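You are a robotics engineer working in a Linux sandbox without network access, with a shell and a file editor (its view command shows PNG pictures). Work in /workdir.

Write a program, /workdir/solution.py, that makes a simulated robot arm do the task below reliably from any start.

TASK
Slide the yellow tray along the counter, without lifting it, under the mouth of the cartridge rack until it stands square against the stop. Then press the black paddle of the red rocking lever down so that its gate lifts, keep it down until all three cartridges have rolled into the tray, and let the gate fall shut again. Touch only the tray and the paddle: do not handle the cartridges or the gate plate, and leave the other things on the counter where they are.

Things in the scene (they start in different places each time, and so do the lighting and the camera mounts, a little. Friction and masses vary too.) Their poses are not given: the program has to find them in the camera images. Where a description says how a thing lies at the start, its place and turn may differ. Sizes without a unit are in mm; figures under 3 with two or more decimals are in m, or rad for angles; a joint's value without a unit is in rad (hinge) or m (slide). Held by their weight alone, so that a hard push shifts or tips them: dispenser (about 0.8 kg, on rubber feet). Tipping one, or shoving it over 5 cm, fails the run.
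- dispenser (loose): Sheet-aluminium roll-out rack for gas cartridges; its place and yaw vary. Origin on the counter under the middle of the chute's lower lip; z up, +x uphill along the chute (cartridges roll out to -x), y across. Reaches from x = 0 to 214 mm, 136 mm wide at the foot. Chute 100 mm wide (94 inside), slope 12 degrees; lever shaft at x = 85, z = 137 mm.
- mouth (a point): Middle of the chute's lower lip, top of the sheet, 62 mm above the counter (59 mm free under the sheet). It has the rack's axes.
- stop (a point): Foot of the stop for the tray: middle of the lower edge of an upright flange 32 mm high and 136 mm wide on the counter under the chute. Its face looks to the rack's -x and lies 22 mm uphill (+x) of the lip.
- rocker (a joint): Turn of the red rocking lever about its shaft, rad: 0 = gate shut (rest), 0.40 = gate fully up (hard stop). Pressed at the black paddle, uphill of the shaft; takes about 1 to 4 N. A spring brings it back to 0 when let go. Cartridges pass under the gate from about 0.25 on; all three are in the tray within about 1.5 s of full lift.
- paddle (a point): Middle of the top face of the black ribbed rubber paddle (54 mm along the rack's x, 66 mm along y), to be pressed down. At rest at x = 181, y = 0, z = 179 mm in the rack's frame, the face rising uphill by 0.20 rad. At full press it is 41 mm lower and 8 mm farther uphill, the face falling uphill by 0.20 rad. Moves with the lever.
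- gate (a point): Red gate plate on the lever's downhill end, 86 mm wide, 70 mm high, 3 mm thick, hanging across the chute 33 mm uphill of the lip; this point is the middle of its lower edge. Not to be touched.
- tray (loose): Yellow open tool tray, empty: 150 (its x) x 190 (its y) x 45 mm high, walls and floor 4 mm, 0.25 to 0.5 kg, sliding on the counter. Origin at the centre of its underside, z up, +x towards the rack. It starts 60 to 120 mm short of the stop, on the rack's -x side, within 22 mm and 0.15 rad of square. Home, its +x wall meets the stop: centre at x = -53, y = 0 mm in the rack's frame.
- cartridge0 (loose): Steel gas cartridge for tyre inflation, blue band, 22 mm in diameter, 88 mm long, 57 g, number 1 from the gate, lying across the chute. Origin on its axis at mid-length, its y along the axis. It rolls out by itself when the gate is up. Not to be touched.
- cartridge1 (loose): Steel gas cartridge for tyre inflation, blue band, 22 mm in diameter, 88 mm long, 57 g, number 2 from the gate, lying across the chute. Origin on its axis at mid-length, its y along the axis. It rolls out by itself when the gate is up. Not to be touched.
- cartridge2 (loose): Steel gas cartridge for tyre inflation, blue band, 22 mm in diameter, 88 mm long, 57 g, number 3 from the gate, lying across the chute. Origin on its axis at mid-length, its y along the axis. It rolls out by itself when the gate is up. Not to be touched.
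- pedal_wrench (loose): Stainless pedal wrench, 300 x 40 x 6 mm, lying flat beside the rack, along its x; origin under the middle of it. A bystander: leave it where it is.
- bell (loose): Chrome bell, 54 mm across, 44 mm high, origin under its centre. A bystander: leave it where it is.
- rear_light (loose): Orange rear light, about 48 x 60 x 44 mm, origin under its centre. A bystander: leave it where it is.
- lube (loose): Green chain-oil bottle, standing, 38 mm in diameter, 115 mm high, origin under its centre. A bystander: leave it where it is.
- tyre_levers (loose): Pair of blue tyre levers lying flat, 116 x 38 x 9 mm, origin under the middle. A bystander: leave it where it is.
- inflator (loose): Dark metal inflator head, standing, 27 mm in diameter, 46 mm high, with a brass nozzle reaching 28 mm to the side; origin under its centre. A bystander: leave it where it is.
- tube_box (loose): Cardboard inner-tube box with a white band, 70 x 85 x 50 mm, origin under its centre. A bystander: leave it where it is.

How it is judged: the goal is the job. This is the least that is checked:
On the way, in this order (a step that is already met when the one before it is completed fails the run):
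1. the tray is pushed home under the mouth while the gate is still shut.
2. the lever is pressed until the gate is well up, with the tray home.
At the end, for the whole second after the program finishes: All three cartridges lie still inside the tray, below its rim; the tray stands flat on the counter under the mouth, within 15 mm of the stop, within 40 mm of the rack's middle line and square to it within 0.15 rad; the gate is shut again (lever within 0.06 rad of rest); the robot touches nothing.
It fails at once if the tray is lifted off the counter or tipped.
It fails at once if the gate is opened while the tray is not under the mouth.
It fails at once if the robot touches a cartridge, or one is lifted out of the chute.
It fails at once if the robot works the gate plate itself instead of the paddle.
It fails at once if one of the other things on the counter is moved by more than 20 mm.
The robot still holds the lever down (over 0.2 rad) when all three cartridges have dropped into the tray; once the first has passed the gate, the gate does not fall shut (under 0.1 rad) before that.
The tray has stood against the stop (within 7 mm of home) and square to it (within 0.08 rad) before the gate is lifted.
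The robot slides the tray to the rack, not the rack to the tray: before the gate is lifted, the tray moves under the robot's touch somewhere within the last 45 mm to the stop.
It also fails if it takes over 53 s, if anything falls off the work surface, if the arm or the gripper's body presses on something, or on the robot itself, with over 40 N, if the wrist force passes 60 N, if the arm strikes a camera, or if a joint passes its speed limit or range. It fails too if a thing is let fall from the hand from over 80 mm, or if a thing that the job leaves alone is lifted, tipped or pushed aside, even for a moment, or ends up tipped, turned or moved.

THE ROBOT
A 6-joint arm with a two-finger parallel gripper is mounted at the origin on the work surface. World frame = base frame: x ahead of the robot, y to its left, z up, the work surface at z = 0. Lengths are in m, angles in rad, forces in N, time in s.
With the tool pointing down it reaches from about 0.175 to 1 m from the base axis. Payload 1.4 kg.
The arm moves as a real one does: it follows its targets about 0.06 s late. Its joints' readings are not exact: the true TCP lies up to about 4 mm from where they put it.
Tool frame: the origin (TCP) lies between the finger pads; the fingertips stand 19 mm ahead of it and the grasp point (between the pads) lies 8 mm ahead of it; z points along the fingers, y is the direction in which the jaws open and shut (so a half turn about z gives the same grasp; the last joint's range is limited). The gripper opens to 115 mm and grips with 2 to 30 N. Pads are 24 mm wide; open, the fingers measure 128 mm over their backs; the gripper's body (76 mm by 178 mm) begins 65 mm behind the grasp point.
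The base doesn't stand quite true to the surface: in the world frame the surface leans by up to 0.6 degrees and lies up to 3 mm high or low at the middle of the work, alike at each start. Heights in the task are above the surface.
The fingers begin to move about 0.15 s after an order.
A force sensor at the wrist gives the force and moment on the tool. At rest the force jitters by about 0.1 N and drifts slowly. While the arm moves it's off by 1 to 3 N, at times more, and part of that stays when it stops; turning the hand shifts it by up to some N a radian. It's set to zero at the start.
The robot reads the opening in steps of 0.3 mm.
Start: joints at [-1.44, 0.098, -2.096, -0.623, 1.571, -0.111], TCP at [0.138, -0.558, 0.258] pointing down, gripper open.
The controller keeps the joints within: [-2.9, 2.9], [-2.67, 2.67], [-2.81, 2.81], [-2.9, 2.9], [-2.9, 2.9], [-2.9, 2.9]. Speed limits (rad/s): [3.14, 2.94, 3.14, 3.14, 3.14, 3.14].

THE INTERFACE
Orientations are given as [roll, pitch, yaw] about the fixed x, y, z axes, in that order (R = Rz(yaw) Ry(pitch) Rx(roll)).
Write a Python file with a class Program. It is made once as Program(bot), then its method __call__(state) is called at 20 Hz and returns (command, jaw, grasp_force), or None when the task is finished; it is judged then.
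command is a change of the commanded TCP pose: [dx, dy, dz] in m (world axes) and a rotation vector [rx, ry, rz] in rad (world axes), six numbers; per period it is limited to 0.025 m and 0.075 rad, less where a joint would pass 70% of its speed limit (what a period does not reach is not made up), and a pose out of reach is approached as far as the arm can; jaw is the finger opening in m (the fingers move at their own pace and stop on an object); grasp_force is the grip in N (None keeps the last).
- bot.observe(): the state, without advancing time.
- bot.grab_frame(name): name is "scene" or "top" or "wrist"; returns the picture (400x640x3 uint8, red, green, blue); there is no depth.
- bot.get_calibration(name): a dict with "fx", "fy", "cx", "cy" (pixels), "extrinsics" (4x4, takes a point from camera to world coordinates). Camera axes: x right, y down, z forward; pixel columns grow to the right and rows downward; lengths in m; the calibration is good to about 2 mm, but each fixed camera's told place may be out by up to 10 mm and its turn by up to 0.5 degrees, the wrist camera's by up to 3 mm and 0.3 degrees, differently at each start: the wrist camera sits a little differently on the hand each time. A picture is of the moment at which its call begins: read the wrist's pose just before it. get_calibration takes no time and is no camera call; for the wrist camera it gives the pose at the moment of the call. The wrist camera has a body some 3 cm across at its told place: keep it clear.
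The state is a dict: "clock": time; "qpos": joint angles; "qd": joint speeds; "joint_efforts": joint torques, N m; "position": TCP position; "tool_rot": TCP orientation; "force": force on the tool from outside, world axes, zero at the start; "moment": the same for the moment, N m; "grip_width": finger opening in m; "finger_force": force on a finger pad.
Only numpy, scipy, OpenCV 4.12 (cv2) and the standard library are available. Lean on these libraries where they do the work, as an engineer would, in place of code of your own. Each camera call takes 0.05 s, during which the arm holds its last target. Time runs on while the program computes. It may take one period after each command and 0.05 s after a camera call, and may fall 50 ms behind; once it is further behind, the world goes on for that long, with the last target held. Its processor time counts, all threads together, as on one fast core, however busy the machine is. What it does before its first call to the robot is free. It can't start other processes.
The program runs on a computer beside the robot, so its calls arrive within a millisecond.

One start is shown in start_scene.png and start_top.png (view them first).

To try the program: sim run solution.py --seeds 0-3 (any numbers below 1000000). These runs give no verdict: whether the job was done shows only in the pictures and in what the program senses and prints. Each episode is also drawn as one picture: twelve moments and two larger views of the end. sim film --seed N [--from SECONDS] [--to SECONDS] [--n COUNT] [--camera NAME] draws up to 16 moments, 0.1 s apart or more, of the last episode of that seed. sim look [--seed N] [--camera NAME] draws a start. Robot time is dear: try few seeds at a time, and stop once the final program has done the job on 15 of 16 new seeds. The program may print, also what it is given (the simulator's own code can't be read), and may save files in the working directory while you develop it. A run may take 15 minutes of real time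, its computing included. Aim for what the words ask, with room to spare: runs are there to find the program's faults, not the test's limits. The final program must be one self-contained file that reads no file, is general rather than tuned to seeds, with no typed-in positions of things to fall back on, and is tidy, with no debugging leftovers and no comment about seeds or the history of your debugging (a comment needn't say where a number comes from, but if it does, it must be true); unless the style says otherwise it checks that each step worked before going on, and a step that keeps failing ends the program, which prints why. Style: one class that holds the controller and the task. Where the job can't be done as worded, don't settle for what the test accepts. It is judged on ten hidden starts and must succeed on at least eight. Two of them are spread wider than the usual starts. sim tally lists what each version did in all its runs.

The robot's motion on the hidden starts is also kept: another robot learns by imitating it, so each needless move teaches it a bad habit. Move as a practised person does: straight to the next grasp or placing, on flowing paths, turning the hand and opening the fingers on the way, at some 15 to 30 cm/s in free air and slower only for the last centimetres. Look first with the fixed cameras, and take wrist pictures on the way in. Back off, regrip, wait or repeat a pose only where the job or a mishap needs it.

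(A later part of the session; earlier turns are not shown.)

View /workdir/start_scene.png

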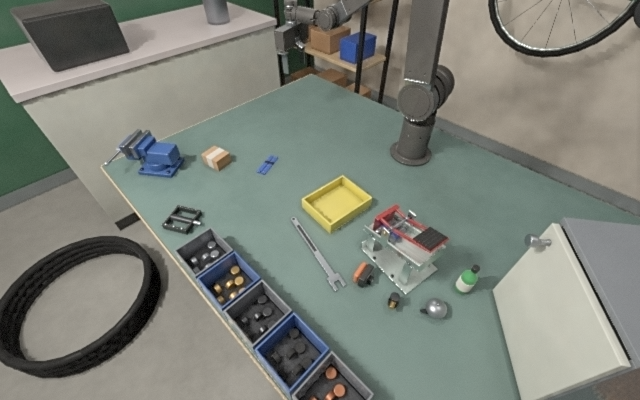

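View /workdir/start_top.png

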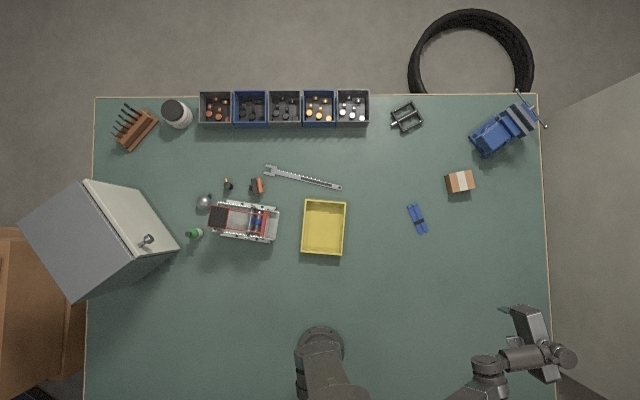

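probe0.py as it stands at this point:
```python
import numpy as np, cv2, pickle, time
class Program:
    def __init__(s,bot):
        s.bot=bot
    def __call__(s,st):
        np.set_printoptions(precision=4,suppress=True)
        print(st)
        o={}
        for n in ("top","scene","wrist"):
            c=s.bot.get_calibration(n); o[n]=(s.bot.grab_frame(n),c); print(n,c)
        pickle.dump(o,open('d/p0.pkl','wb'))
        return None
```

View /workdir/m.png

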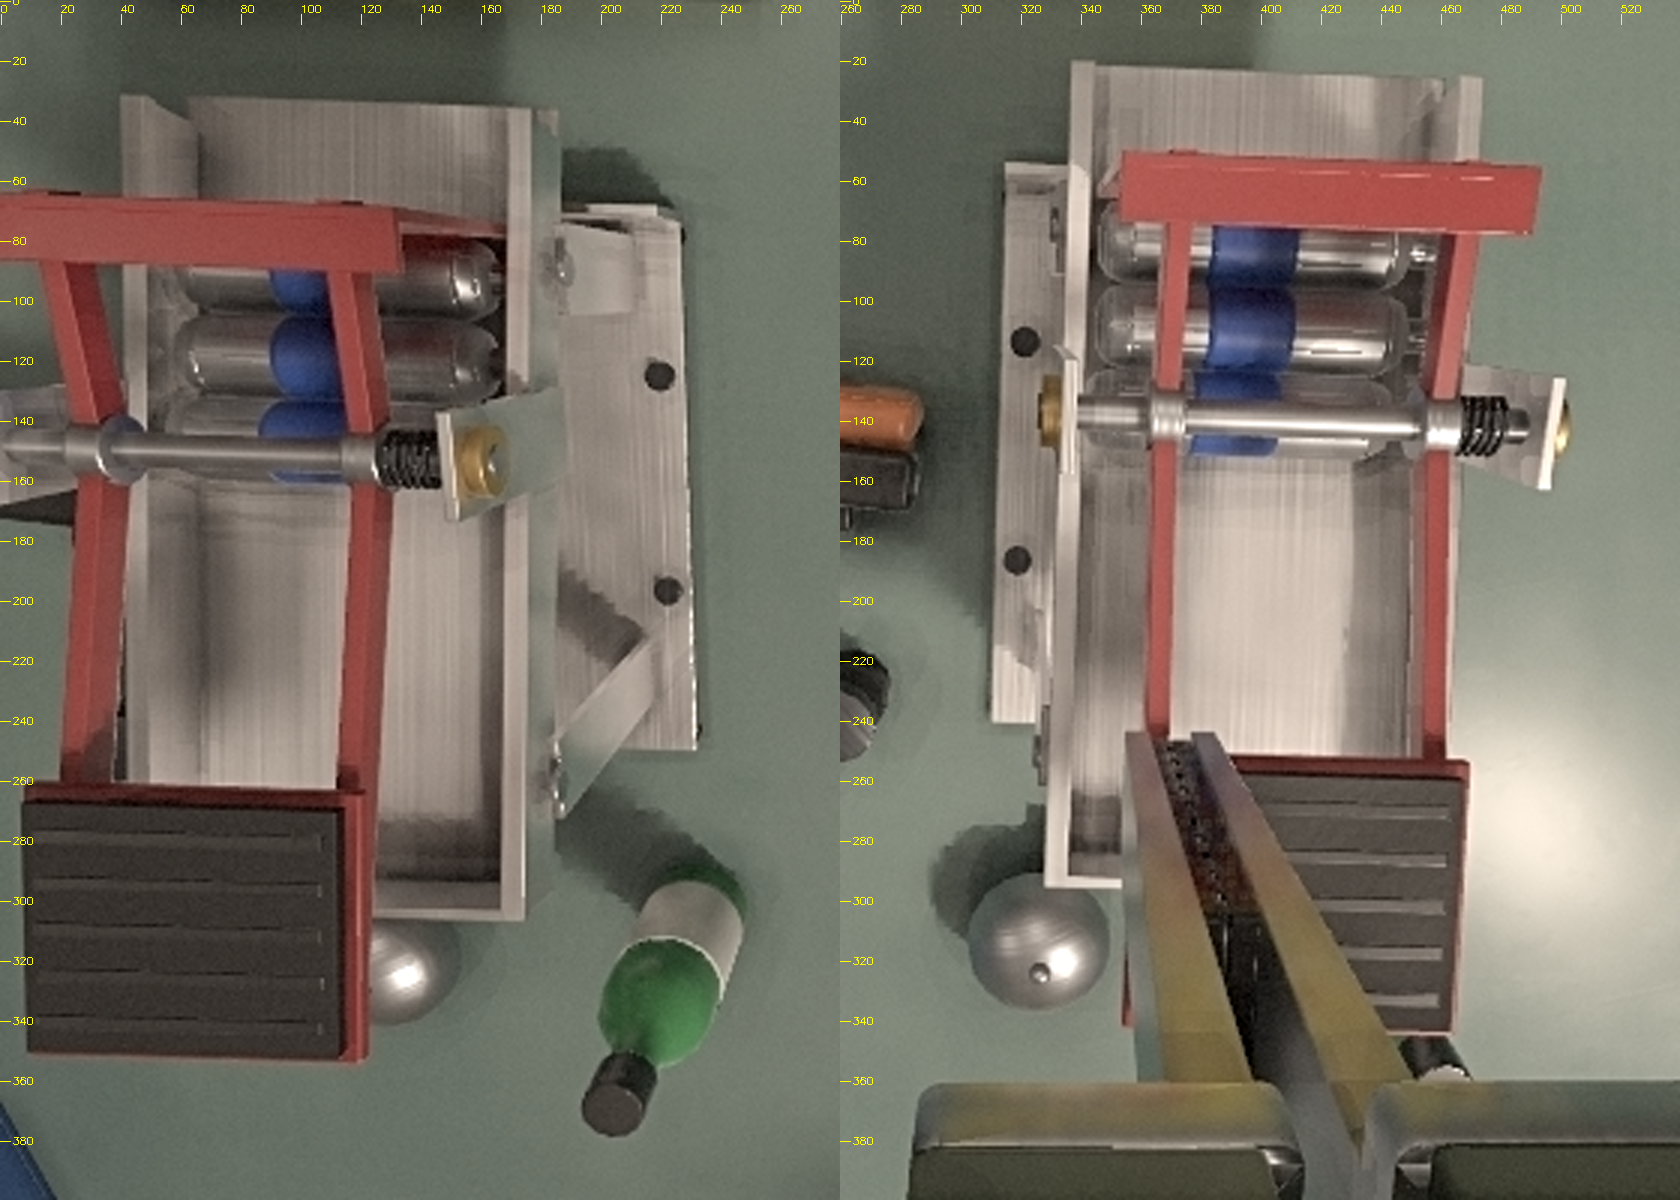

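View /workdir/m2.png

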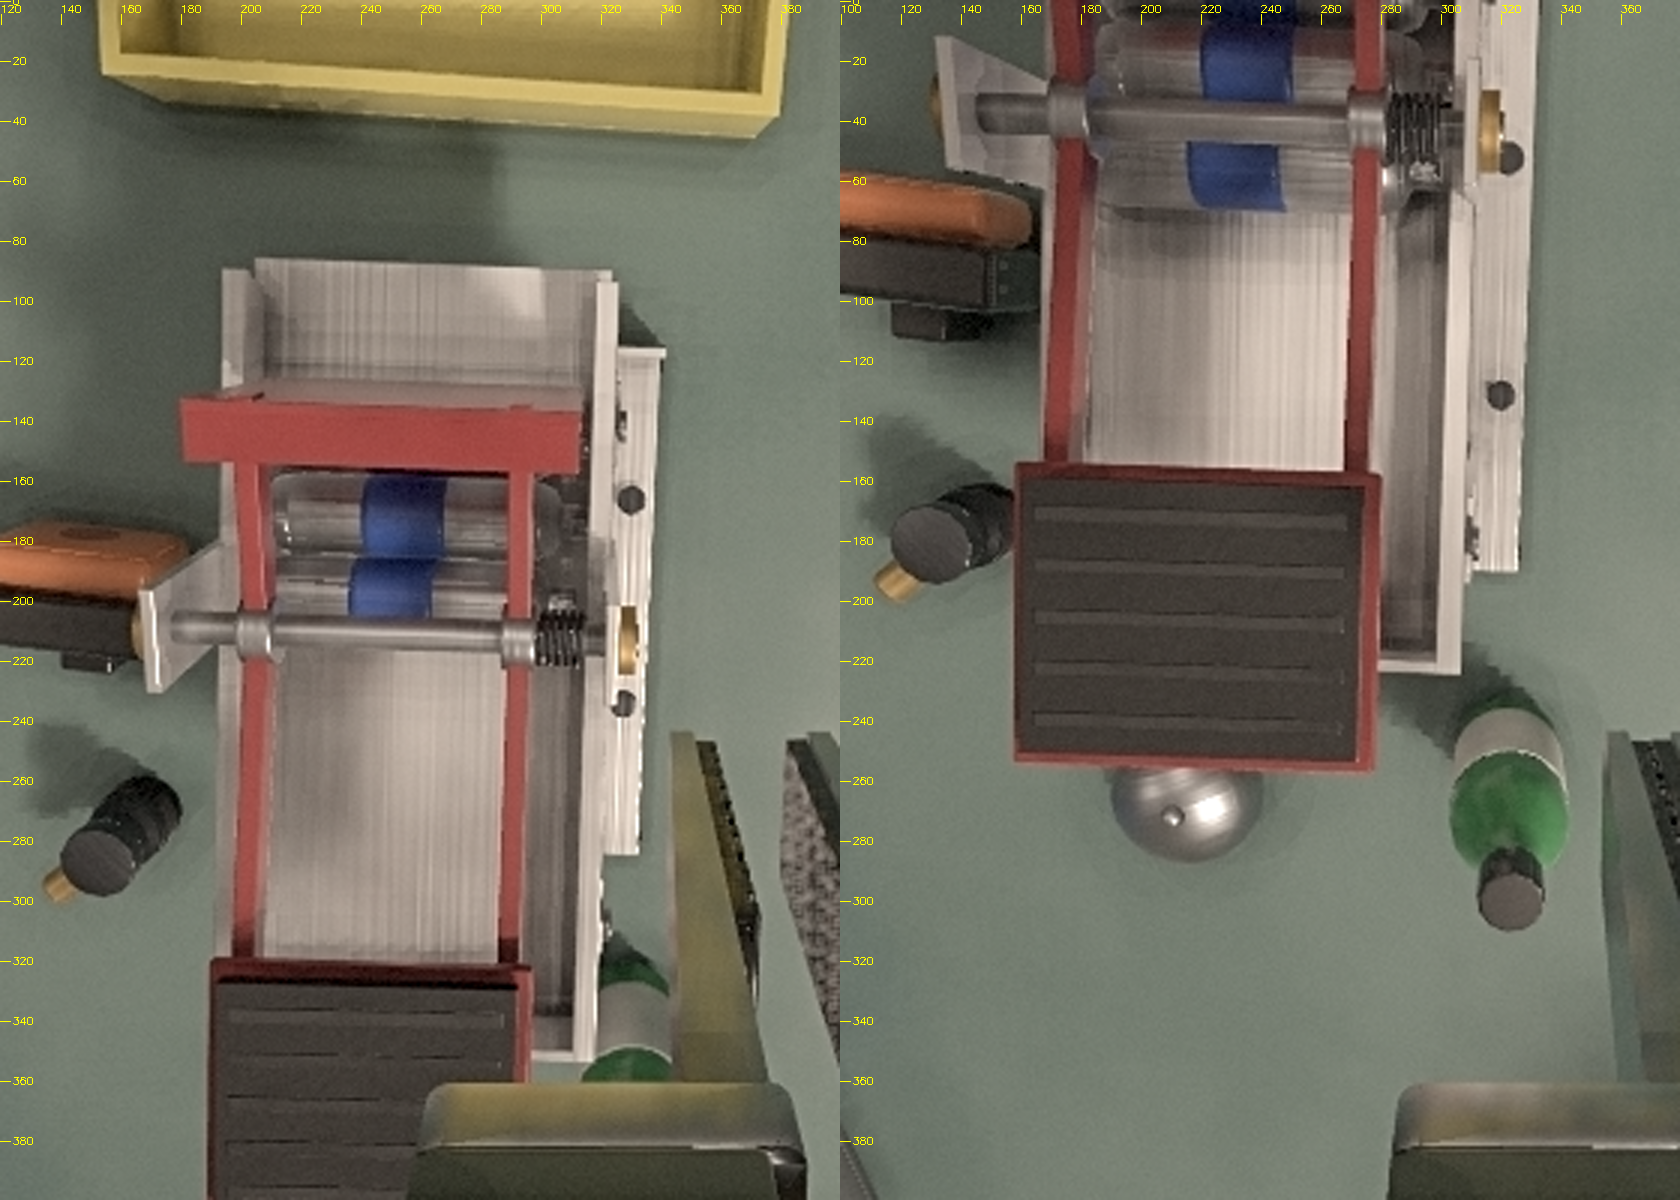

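```bash
cd /workdir; cat > tri.py <<'E'
import pickle,numpy as np
np.set_printoptions(precision=1,suppress=True)
o=pickle.load(open('d/p1.pkl','rb'))
off={6:(0,0),7:(260,840),4:(120,0),5:(100,840)}
def ray(i,u,v):
    c=o[i][2];x0,d=off[i];u=(u-d-1)/3+x0;v=(v-1)/3
    E=c['extrinsics'];r=E[:3,:3]@[(u-c['cx'])/c['fx'],(v-c['cy'])/c['fy'],1];return E[:3,3],r/np.linalg.norm(r)
def tri(d):
    A=0;b=0;R=[ray(i,*p) for i,p in d.items()]
    for c,r in R: M=np.eye(3)-np.outer(r,r);A=A+M;b=b+M@c
    x=np.linalg.solve(A,b);return x*1e3,max(np.linalg.norm(np.cross(x-c,r)) for c,r in R)*1e3
P={'lipL':{6:(190,97),4:(256,258),7:(1096,66)},
'barR_back':{6:(402,272),7:(1535,234),4:(579,473)},
'barR_front':{6:(396,208),7:(1541,168),4:(581,408)},
'barL_back':{7:(1120,220),4:(184,461)},
'barL_front':{7:(1123,152),4:(181,399)},
'padR_front':{6:(338,808),7:(1463,780),4:(517,989),5:(1365,487)},
'padL_front':{6:(22,801),4:(216,982),5:(1021,478)},
'padR_back':{6:(340,1055),5:(1356,761),7:(1449,1030)},
'padL_back':{6:(27,1049),5:(1019,752)},
'plateR_front':{6:(362,795),7:(1468,765),4:(531,969),5:(1380,476)},
'plateR_back':{6:(362,1061),5:(1374,771)},
'wallR_lip':{6:(531,109),7:(1481,77),4:(618,283)},
'wallL_lip':{6:(121,95),7:(1072,61),4:(223,269)},
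'wallR_end':{6:(524,919),5:(1461,674),4:(594,1061)},
'footR_end':{6:(696,750),5:(1518,571),4:(638,854)},
'stopR_top':{6:(671,206),4:(666,348)},
'armR_bar':{6:(341,270),7:(1465,233),4:(521,471)},
'armR_shaft':{6:(361,428),7:(1445,398),4:(519,618)},
'armR_shaft2':{6:(363,490),7:(1440,462),4:(517,660)},
'armR_pad':{6:(347,790),7:(1434,758),4:(508,965),5:(1356,471)},
'armL_bar':{6:(52,263),7:(1179,222),4:(246,463)},
'armL_shaft2':{6:(88,478),7:(1163,440),4:(255,655)},
'brassR':{6:(497,463),4:(637,640),5:(1503,130)},
}
X={k:tri(v) for k,v in P.items()}
g=lambda k:X[k][0]
pc=(g('padR_front')+g('padL_front')+g('padR_back')+g('padL_back'))/4
w=(g('wallR_lip')+g('wallL_lip'))/2
a=np.arctan2(*(pc-w)[1::-1]);print(a,np.arctan2(*(g('wallR_end')-g('wallR_lip'))[1::-1]),pc)
R=np.array([[np.cos(a),-np.sin(a),0],[np.sin(a),np.cos(a),0],[0,0,1]])
print('origin',pc-R@[181,0,179])
for k,(x,e) in X.items(): print(k,R.T@(x-pc)+[181,0,179],round(e,1))
E
python3 tri.py
```

```text
1.2920520603581735 1.2914316475193288 [555.3 109.9 184.7]
origin [505.5 -64.1   5.7]
lipL [  1.5 -45.3  69.7] 1.8
barR_back [ 45.   43.5 144.2] 0.7
barR_front [ 31.8  43.3 142.9] 1.1
barL_back [ 44.5 -42.3 145.2] 0.2
barL_front [ 31.3 -42.3 144.3] 0.2
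padR_front [154.9  32.8 172.6] 0.8
padL_front [155.  -32.9 173.8] 0.6
padR_back [207.5  32.5 183.4] 1.0
padL_back [206.6 -32.4 186.2] 0.1
plateR_front [153.6  35.4 167.7] 1.1
plateR_back [210.6  35.9 182.1] 0.3
wallR_lip [ 4.3 51.1 83.9] 0.6
wallL_lip [  4.  -51.1  85.7] 0.6
wallR_end [208.2  51.  128.5] 0.6
footR_end [212.5  67.    4.9] 0.8
stopR_top [23.1 68.8 18.6] 0.2
armR_bar [ 45.1  30.1 142.4] 0.7
armR_shaft [ 78.8  30.2 142.3] 0.4
armR_shaft2 [ 91.3  30.  142.9] 2.3
armR_pad [154.   30.  164.3] 1.3
armL_bar [ 45.  -29.8 143.9] 0.9
armL_shaft2 [ 89.9 -30.3 143.7] 1.7
brassR [ 85.7  57.7 137.7] 0.9
```

```bash
cd /workdir; cat > probe0.py <<'E'
import pickle, glob
class Program:
    def __init__(s,bot): s.bot=bot
    def __call__(s,st):
        o={}
        for n in ("top","scene"):
            c=s.bot.get_calibration(n); o[n]=(s.bot.grab_frame(n),c)
        pickle.dump(o,open('d/s_%s.pkl'%int(abs(c['extrinsics'][0,3])*1e7),'wb'))
E
sim run probe0.py --seeds 0-9 | grep -c ran; ls -tr d; python3 -c "
import pickle,cv2,numpy as np,glob
rows=[]
for f in sorted(glob.glob('d/s_*'))[:10]:
    im=pickle.load(open(f,'rb'))['top'][0][150:270,170:400].astype(np.float32)
    r,g,b=im.transpose(2,0,1)
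    red=(r-np.maximum(g,b)-np.maximum(g-b,0)*1.5)*3+60
    yel=(np.minimum(r,g)-b)*2+40
    t=np.hstack([im[...,::-1],np.dstack([red]*3),np.dstack([yel]*3)]).clip(0,255).astype('u1')
    rows.append(cv2.resize(t,None,fx=2,fy=2,interpolation=cv2.INTER_CUBIC))
cv2.imwrite('m.png',np.vstack(rows))
"
```

View /workdir/m.png

```text
10
p0.pkl
p1.pkl
s_9953699.pkl
s_10132865.pkl
s_9996392.pkl
s_10138212.pkl
s_10109838.pkl
s_10035150.pkl
s_9882980.pkl
s_9979255.pkl
s_10307240.pkl
s_10002921.pkl
```

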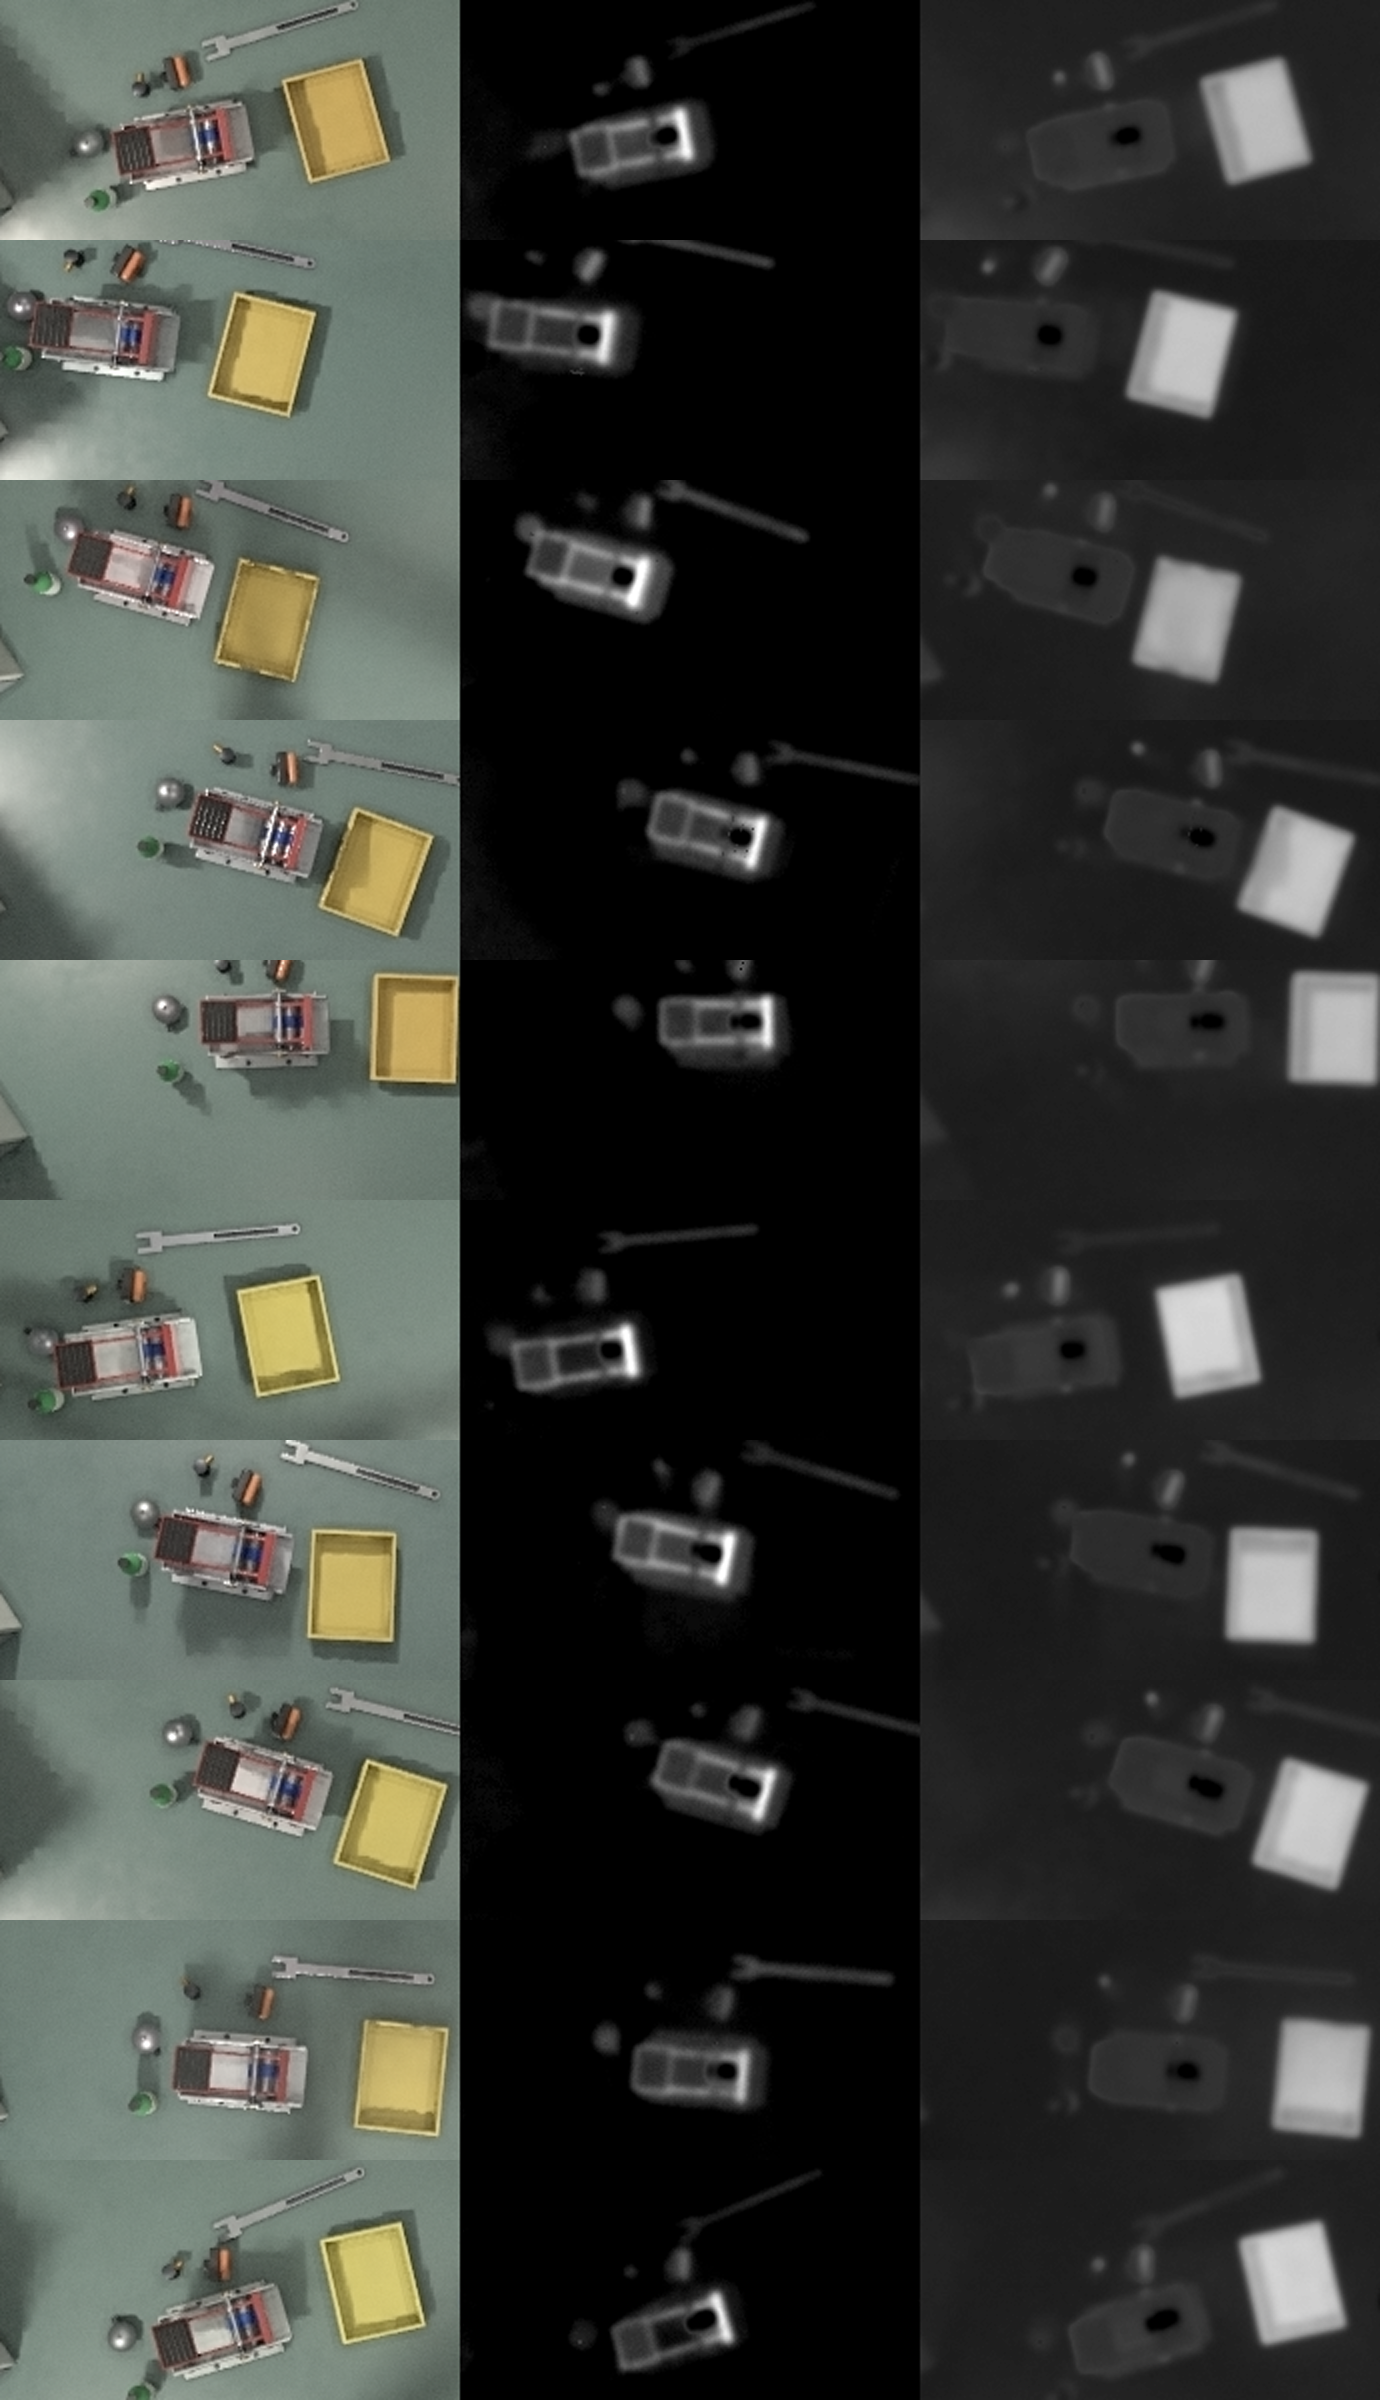

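```bash
cd /workdir; cat > solution.py <<'E'
"""Push the tray under the cartridge rack, then hold the paddle down until the rack is empty.

A pose is an array (x, y, z, yaw): of a thing in the world, or of the hand, which points
down throughout. The hand's yaw is that of the direction it pushes in, and the wrist camera
trails it and looks ahead. Lengths are in m, angles in rad.
"""
import itertools

import cv2
import numpy as np
from scipy.interpolate import BSpline
from scipy.ndimage import map_coordinates
from scipy.optimize import least_squares
from scipy.spatial.transform import Rotation

DT = 0.05

# Tray.
TRAY_HALF = np.array([0.075, 0.095])
TRAY_HEIGHT = 0.045
TRAY_GYRATION = 0.11        # lever arm of the counter's friction when the tray turns
HOME = np.array([-0.053, 0.0, 0.0, 0.0])

# Rack, in its own frame.
SHAFT = np.array([0.085, 0.0, 0.137])
PADDLE = np.array([0.181, 0.0, 0.179])
FULL_LIFT = 0.40
# The lever's red parts as slanted bars: (x0, top z0, x1, top z1, thickness, y0, y1).
LEVER_BARS = [
    (0.0315, 0.144, 0.0345, 0.144, 0.070, -0.043, 0.043),
    (0.0315, 0.144, 0.045, 0.144, 0.003, -0.043, 0.043),
    (0.045, 0.142, 0.077, 0.142, 0.010, -0.033, -0.027),
    (0.045, 0.142, 0.077, 0.142, 0.010, 0.027, 0.033),
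    (0.093, 0.143, 0.154, 0.164, 0.010, -0.033, -0.027),
    (0.093, 0.143, 0.154, 0.164, 0.010, 0.027, 0.033),
    (0.1535, 0.169, 0.2105, 0.181, 0.003, -0.0355, 0.0355),
]
LEVER_CLEAR_Z = 0.105       # below this the chute hides or mirrors the gate

# Hand.
TIP = 0.019                 # fingertips ahead of the TCP
FINGER_HALF = 0.011         # half a finger's width
PUSH_JAW = 0.115
PUSH_TIP_HEIGHT = 0.022
GRIP = 5.0

# Speeds, m/s, and acceleration, m/s^2.
FREE, SLIDE, TOUCH, CREEP = 0.28, 0.09, 0.05, 0.015
ACCEL = 0.6


class Program:
    def __init__(self, bot):
        self.bot = bot
        self.tray_parts = [np.array(list(itertools.product(
            (-TRAY_HALF[0], TRAY_HALF[0]), (-TRAY_HALF[1], TRAY_HALF[1]), (0.0, TRAY_HEIGHT))))]
        self.lever_parts = [
            np.array([(x, y, z - d) for x, z in ((x0, z0), (x1, z1)) for y in (y0, y1) for d in (0, t)])
            for x0, z0, x1, z1, t, y0, y1 in LEVER_BARS]

    # ---------------------------------------------------------------- geometry

    @staticmethod
    def place(pose, points):
        """Points given in the frame of a pose, in the pose's parent frame."""
        c, s = np.cos(pose[3]), np.sin(pose[3])
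        return np.asarray(points) @ np.array([[c, s, 0], [-s, c, 0], [0, 0, 1]]) + pose[:3]

    def compose(self, pose, local):
        return np.append(self.place(pose, local[:3]), pose[3] + local[3])

    def relative(self, frame, pose):
        """A pose as seen from another."""
        return self.compose(np.array([0, 0, 0, -frame[3]]), pose - np.append(frame[:3], 0))

    @staticmethod
    def project(cam, points):
        p = (points - cam["extrinsics"][:3, 3]) @ cam["extrinsics"][:3, :3]
        return p[..., :2] / p[..., 2:] * (cam["fx"], cam["fy"]) + (cam["cx"], cam["cy"])

    @staticmethod
    def unproject(cam, pixels, z):
        """Where the rays through some pixels meet a level plane."""
        xy = (np.asarray(pixels) - (cam["cx"], cam["cy"])) / (cam["fx"], cam["fy"])
        rays = np.column_stack([xy, np.ones(len(xy))]) @ cam["extrinsics"][:3, :3].T
        eye = cam["extrinsics"][:3, 3]
        return eye + rays * (z - eye[2]) / rays[:, 2:]

    # ------------------------------------------------------------------ vision

    def look(self, name):
        """A camera's calibration and how yellow, red and blue each of its pixels is."""
        cam = self.bot.get_calibration(name)
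        r, g, b = cv2.split(self.bot.grab_frame(name).astype(np.float32))
        return dict(cam, yellow=np.minimum(r, g) - b - np.maximum(r - g - 30, 0),
                    red=np.maximum(r - np.maximum(g, b) - 1.5 * np.maximum(g - b, 0), 0),
                    blue=b - np.maximum(r, g))

    @staticmethod
    def sample(image, pixels):
        return map_coordinates(image, [pixels[..., 1], pixels[..., 0]], order=1, mode="nearest")

    def outline(self, view, parts, pose, min_z):
        """Model points on the silhouette of some convex parts, and their outward normals in the picture."""
        points, normals, hulls = [], [], []
        for part in parts:
            pixels = self.project(view, self.place(pose, part))
            ring = cv2.convexHull(pixels.astype(np.float32), returnPoints=False).ravel()
            edges = np.roll(pixels[ring], -1, axis=0) - pixels[ring]
            outward = edges[:, ::-1] * (1, -1) / np.linalg.norm(edges, axis=1, keepdims=True)
            hulls.append((outward, np.sum(outward * pixels[ring], axis=1)))
            for a, b, normal in zip(part[ring], part[np.roll(ring, -1)], outward):
                n = int(np.linalg.norm(b - a) / 0.004)
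                points.append(np.linspace(a, b, n + 1)[1:-1])
                normals.append(np.tile(normal, (len(points[-1]), 1)))
        points, normals = np.vstack(points), np.vstack(normals)
        pixels = self.project(view, self.place(pose, points))
        height, width = view["red"].shape
        keep = (points[:, 2] >= min_z) & np.all((pixels > 4) & (pixels < (width - 5, height - 5)), axis=1)
        for outward, offsets in hulls:
            keep &= np.any((pixels + normals) @ outward.T > offsets, axis=1)
        return points[keep], normals[keep]

    def fit(self, view, colour, parts, pose, reaches, min_z=0.0):
        """Refine a pose by laying the model's silhouette on the edges of a colour.

        The edges are sought within each of `reaches` (pixels) in turn. The height is kept.
        Returns the pose and the share of the silhouette that has an edge on it.
        """
        def moved(d):
            return pose + (d[0], d[1], 0, d[2])

        for reach in reaches:
            points, normals = self.outline(view, parts, pose, min_z)
            if len(points) < 20:
                return pose, 0.0
            pixels = self.project(view, self.place(pose, points))
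            steps = np.arange(-reach - 1, reach + 1.1, 0.25)
            profiles = self.sample(view[colour], pixels[:, None] + steps[:, None] * normals[:, None])
            drops = profiles[:, :-8] - profiles[:, 8:]
            strength = drops.max(axis=1)
            crest = np.maximum(drops - 0.8 * strength[:, None], 0) + 1e-9
            offsets = crest @ steps[4:-4] / crest.sum(axis=1)
            found = strength > max(5.0, 0.25 * np.percentile(strength, 80))
            if found.sum() < 20:
                return pose, 0.0
            edges = (pixels + offsets[:, None] * normals)[found]

            def misses(d):
                seen = self.project(view, self.place(moved(d), points[found]))
                return np.sum((seen - edges) * normals[found], axis=1)

            best = least_squares(misses, np.zeros(3), loss="cauchy", f_scale=reach / 4,
                                 x_scale=(0.002, 0.002, 0.02), max_nfev=10, ftol=1e-4)
            pose = moved(best.x)
        return pose, np.sum(np.abs(best.fun) < 1.5) / len(points)

    def find_tray(self, view):
        """The tray in the top view, facing either way: the yellow patch that best fills its rim."""
        mask = (view["yellow"] > 0.5 * np.percentile(view["yellow"], 99.7)).astype(np.uint8)
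        best = None, 0.0
        for contour in cv2.findContours(mask, cv2.RETR_EXTERNAL, cv2.CHAIN_APPROX_SIMPLE)[0]:
            rim = self.unproject(view, contour[:, 0], TRAY_HEIGHT)[:, :2].astype(np.float32)
            if not 0.6 < cv2.contourArea(rim) / (4 * TRAY_HALF.prod()) < 1.5:
                continue
            centre, (a, b), degrees = cv2.minAreaRect(rim)
            guess = np.array([*centre, 0.0, np.radians(degrees + 90 * (a > b))])
            best = max(best, self.fit(view, "yellow", self.tray_parts, guess, (4, 2, 2)), key=lambda f: f[1])
        return best

    def find_rack(self, view, tray):
        """The rack in the top view: its red lever, sought beyond both long walls of the tray."""
        red = view["red"]
        ridges = cv2.GaussianBlur(red, (0, 0), 1.2) - cv2.GaussianBlur(red, (0, 0), 4.0)
        along = np.linspace(0.045, 0.205, 14)
        ladder = np.array([(x, y, np.interp(x, (0.085, 0.21), (0.137, 0.179)))
                           for x in along for y in (-0.031, 0.031)]
                          + [(0.038, y, 0.144) for y in np.linspace(-0.04, 0.04, 8)])
        shifts = np.array(list(itertools.product(
            np.arange(0.06, 0.25, 0.005), np.arange(-0.06, 0.061, 0.005), [0.0])))
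        top_score, guess = -np.inf, None
        for side, turn in itertools.product((0.0, np.pi), np.arange(-0.32, 0.33, 0.04)):
            frame = tray + (0, 0, 0, side + turn)
            points = self.place(frame, shifts[:, None] + ladder)
            scores = self.sample(ridges, self.project(view, points)).mean(axis=1)
            if scores.max() > top_score:
                top_score, guess = scores.max(), self.compose(frame, np.append(shifts[scores.argmax()], 0))
        return self.fit(view, "red", self.lever_parts, guess, (2, 2, 2), LEVER_CLEAR_Z)
E
cat > tv.py <<'E'
import pickle,glob,os,time,numpy as np,cv2
from solution import *
np.set_printoptions(precision=4,suppress=True)
class B:
    def __init__(s,im,c): s.im,s.c=im,c
    def get_calibration(s,n): return s.c
    def grab_frame(s,n): return s.im
def view(im,c): return Program(B(im,c)).look('x')
P=Program(None)
def draw(im,v,items,k=3):
    a=cv2.resize(im[...,::-1],None,fx=k,fy=k,interpolation=cv2.INTER_CUBIC)
    for parts,pose,mz in items:
        p,n=P.outline(v,parts,pose,mz)
        for q in P.project(v,P.place(pose,p)): cv2.circle(a,tuple(((q+.5)*k-.5).round().astype(int).tolist()),1,(255,255,0),-1)
    return a
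if __name__=='__main__':
  T=[]
  for i,f in enumerate(sorted(glob.glob('d/s_*'),key=os.path.getmtime)):
    o=pickle.load(open(f,'rb'));t=time.process_time();v=view(*o['top'])
    tr,q=P.find_tray(v);t1=time.process_time();r,q2=P.find_rack(v,tr);t2=time.process_time()
    print(i,tr,round(q,2),r,round(q2,2),P.relative(r,tr),round(t1-t,3),round(t2-t1,3))
    vs=view(*o['scene']);a,q=P.fit(vs,'yellow',P.tray_parts,tr,(8,4,2));b,q2=P.fit(vs,'red',P.lever_parts,r+a-tr,(4,3,2,2),LEVER_CLEAR_Z)
    print('   scene',a-tr,b-r,round(q,2),round(q2,2))
    c=P.project(v,r[:3]).astype(int)*4
    T.append(draw(o['top'][0],v,[(P.tray_parts,tr,0),(P.lever_parts,r,LEVER_CLEAR_Z)],4)[c[1]-170:c[1]+170,c[0]-340:c[0]+320])
  cv2.imwrite('m.png',np.vstack([np.hstack(T[i:i+2]) for i in range(0,10,2)]))
  o=pickle.load(open('d/p1.pkl','rb'));v=view(*o[0][1:3]);tr,_=P.find_tray(v);r,_=P.find_rack(v,tr);T=[]
  for x in o[2:]:
    v=view(*x[1:3]);t=time.process_time();a,q=P.fit(v,'yellow',P.tray_parts,tr,(24,8,3));b,q2=P.fit(v,'red',P.lever_parts,np.array([.505,-.062,0,1.29]),(16,8,4,3),LEVER_CLEAR_Z)
    print(a,round(q,2),b,round(q2,2),P.relative(b,a),time.process_time()-t)
    T.append(draw(x[1],v,[(P.tray_parts,a,0),(P.lever_parts,b,LEVER_CLEAR_Z)],1))
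  cv2.imwrite('m2.png',np.vstack([np.hstack(T[i:i+2]) for i in range(0,6,2)]))
E
OMP_NUM_THREADS=1 python3 tv.py
```

View /workdir/m.png

View /workdir/m2.png

```text
0 [ 0.4688 -0.1798  0.      1.2894] 0.88 [ 0.5061 -0.0641  0.      1.2757] 0.72 [-0.1215  0.0019  0.      0.0136] 0.063 0.175
   scene [-0.0227 -0.0096  0.     -0.0149] [-0.0109 -0.0041  0.      0.0542] 0.8 0.65
1 [ 0.4598 -0.159   0.      1.2663] 0.83 [ 0.5003 -0.0505  0.      1.3569] 0.69 [-0.1146  0.0166  0.     -0.0906] 0.029 0.178
   scene [-0.0098  0.0106  0.     -0.0242] [-0.0102  0.0136  0.     -0.022 ] 0.75 0.68
2 [ 0.5009 -0.1307  0.      1.7527] 0.91 [0.4538 0.0289 0.     1.8723] 0.75 [-0.1664  0.0023  0.     -0.1197] 0.024 0.177
   scene [ 0.0094 -0.0107  0.      0.025 ] [ 0.0035 -0.0165  0.     -0.0806] 1.0 0.85
3 [ 0.5855 -0.2012  0.      1.5655] 0.78 [ 0.5866 -0.0477  0.      1.6247] 0.64 [-0.1533  0.0094  0.     -0.0591] 0.021 0.171
   scene [0.0055 0.0062 0.     0.0268] [-0.0023  0.0085  0.     -0.0418] 0.92 0.8
4 [0.4729 0.0586 0.     1.3407] 0.91 [0.5226 0.1667 0.     1.3153] 0.57 [-0.1172  0.0208  0.      0.0254] 0.024 0.177
   scene [-0.0065 -0.0091  0.      0.0282] [-0.0042 -0.0027  0.      0.0056] 0.97 0.77
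5 [0.5161 0.0529 0.     1.2986] 0.74 [0.5321 0.1999 0.     1.4461] 0.77 [-0.1479 -0.0024  0.     -0.1475] 0.041 0.172
   scene [-0.0126 -0.0114  0.      0.0143] [-0.0058 -0.0063  0.     -0.0228] 0.79 0.82
6 [ 0.4634 -0.0935  0.      1.5565] 0.55 [0.498  0.0202 0.     1.4364] 0.63 [-0.1173  0.019   0.      0.1201] 0.023 0.147
   scene [-0.0055  0.0044  0.      0.0056] [-0.0099  0.0072  0.     -0.0331] 0.81 0.79
7 [ 0.4498 -0.2084  0.      1.4613] 0.81 [ 0.4428 -0.0344  0.      1.4866] 0.6 [-0.1727 -0.0216  0.     -0.0252] 0.031 0.147
   scene [-0.0007  0.0005  0.      0.0281] [0.0065 0.0012 0.     0.0016] 0.97 0.75
8 [ 0.4821 -0.0081  0.      1.7812] 0.62 [0.4578 0.1474 0.     1.7439] 0.88 [-0.1574  0.0029  0.      0.0372] 0.029 0.175
   scene [ 0.0004 -0.0032  0.      0.0179] [ 0.0018 -0.0002  0.     -0.0082] 0.98 0.79
9 [ 0.5147 -0.0734  0.      1.8251] 0.88 [0.5031 0.08   0.     1.7509] 0.59 [-0.153   0.016   0.      0.0742] 0.026 0.161
   scene [-0.0108 -0.0009  0.     -0.0445] [-0.0194 -0.0031  0.     -0.0278] 0.97 0.84
[ 0.4684 -0.1732  0.      1.2669] 0.47 [ 0.505 -0.062  0.     1.29 ] 0.0 [-0.117   0.0044  0.     -0.0231] 0.02018146300000012
[ 0.4718 -0.1821  0.      1.2636] 0.5 [ 0.5054 -0.0599  0.      1.2753] 0.51 [-0.1267 -0.0034  0.     -0.0117] 0.03346417999999929
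[ 0.4683 -0.1796  0.      1.2579] 0.96 [ 0.5064 -0.0631  0.      1.2876] 0.43 [-0.1226  0.004   0.     -0.0298] 0.043074947999999225
[ 0.4688 -0.1798  0.      1.2894] 0.0 [ 0.5074 -0.0639  0.      1.2887] 0.46 [-0.122   0.0048  0.      0.0006] 0.026667956000000714
[ 0.4688 -0.1798  0.      1.2894] 0.0 [ 0.5108 -0.065   0.      1.2976] 0.53 [-0.1219  0.0094  0.     -0.0083] 0.025855774000000054
[ 0.4688 -0.1798  0.      1.2894] 0.0 [ 0.5031 -0.0645  0.      1.2893] 0.56 [-0.1202  0.0009  0.      0.0001] 0.03371792699999965
```

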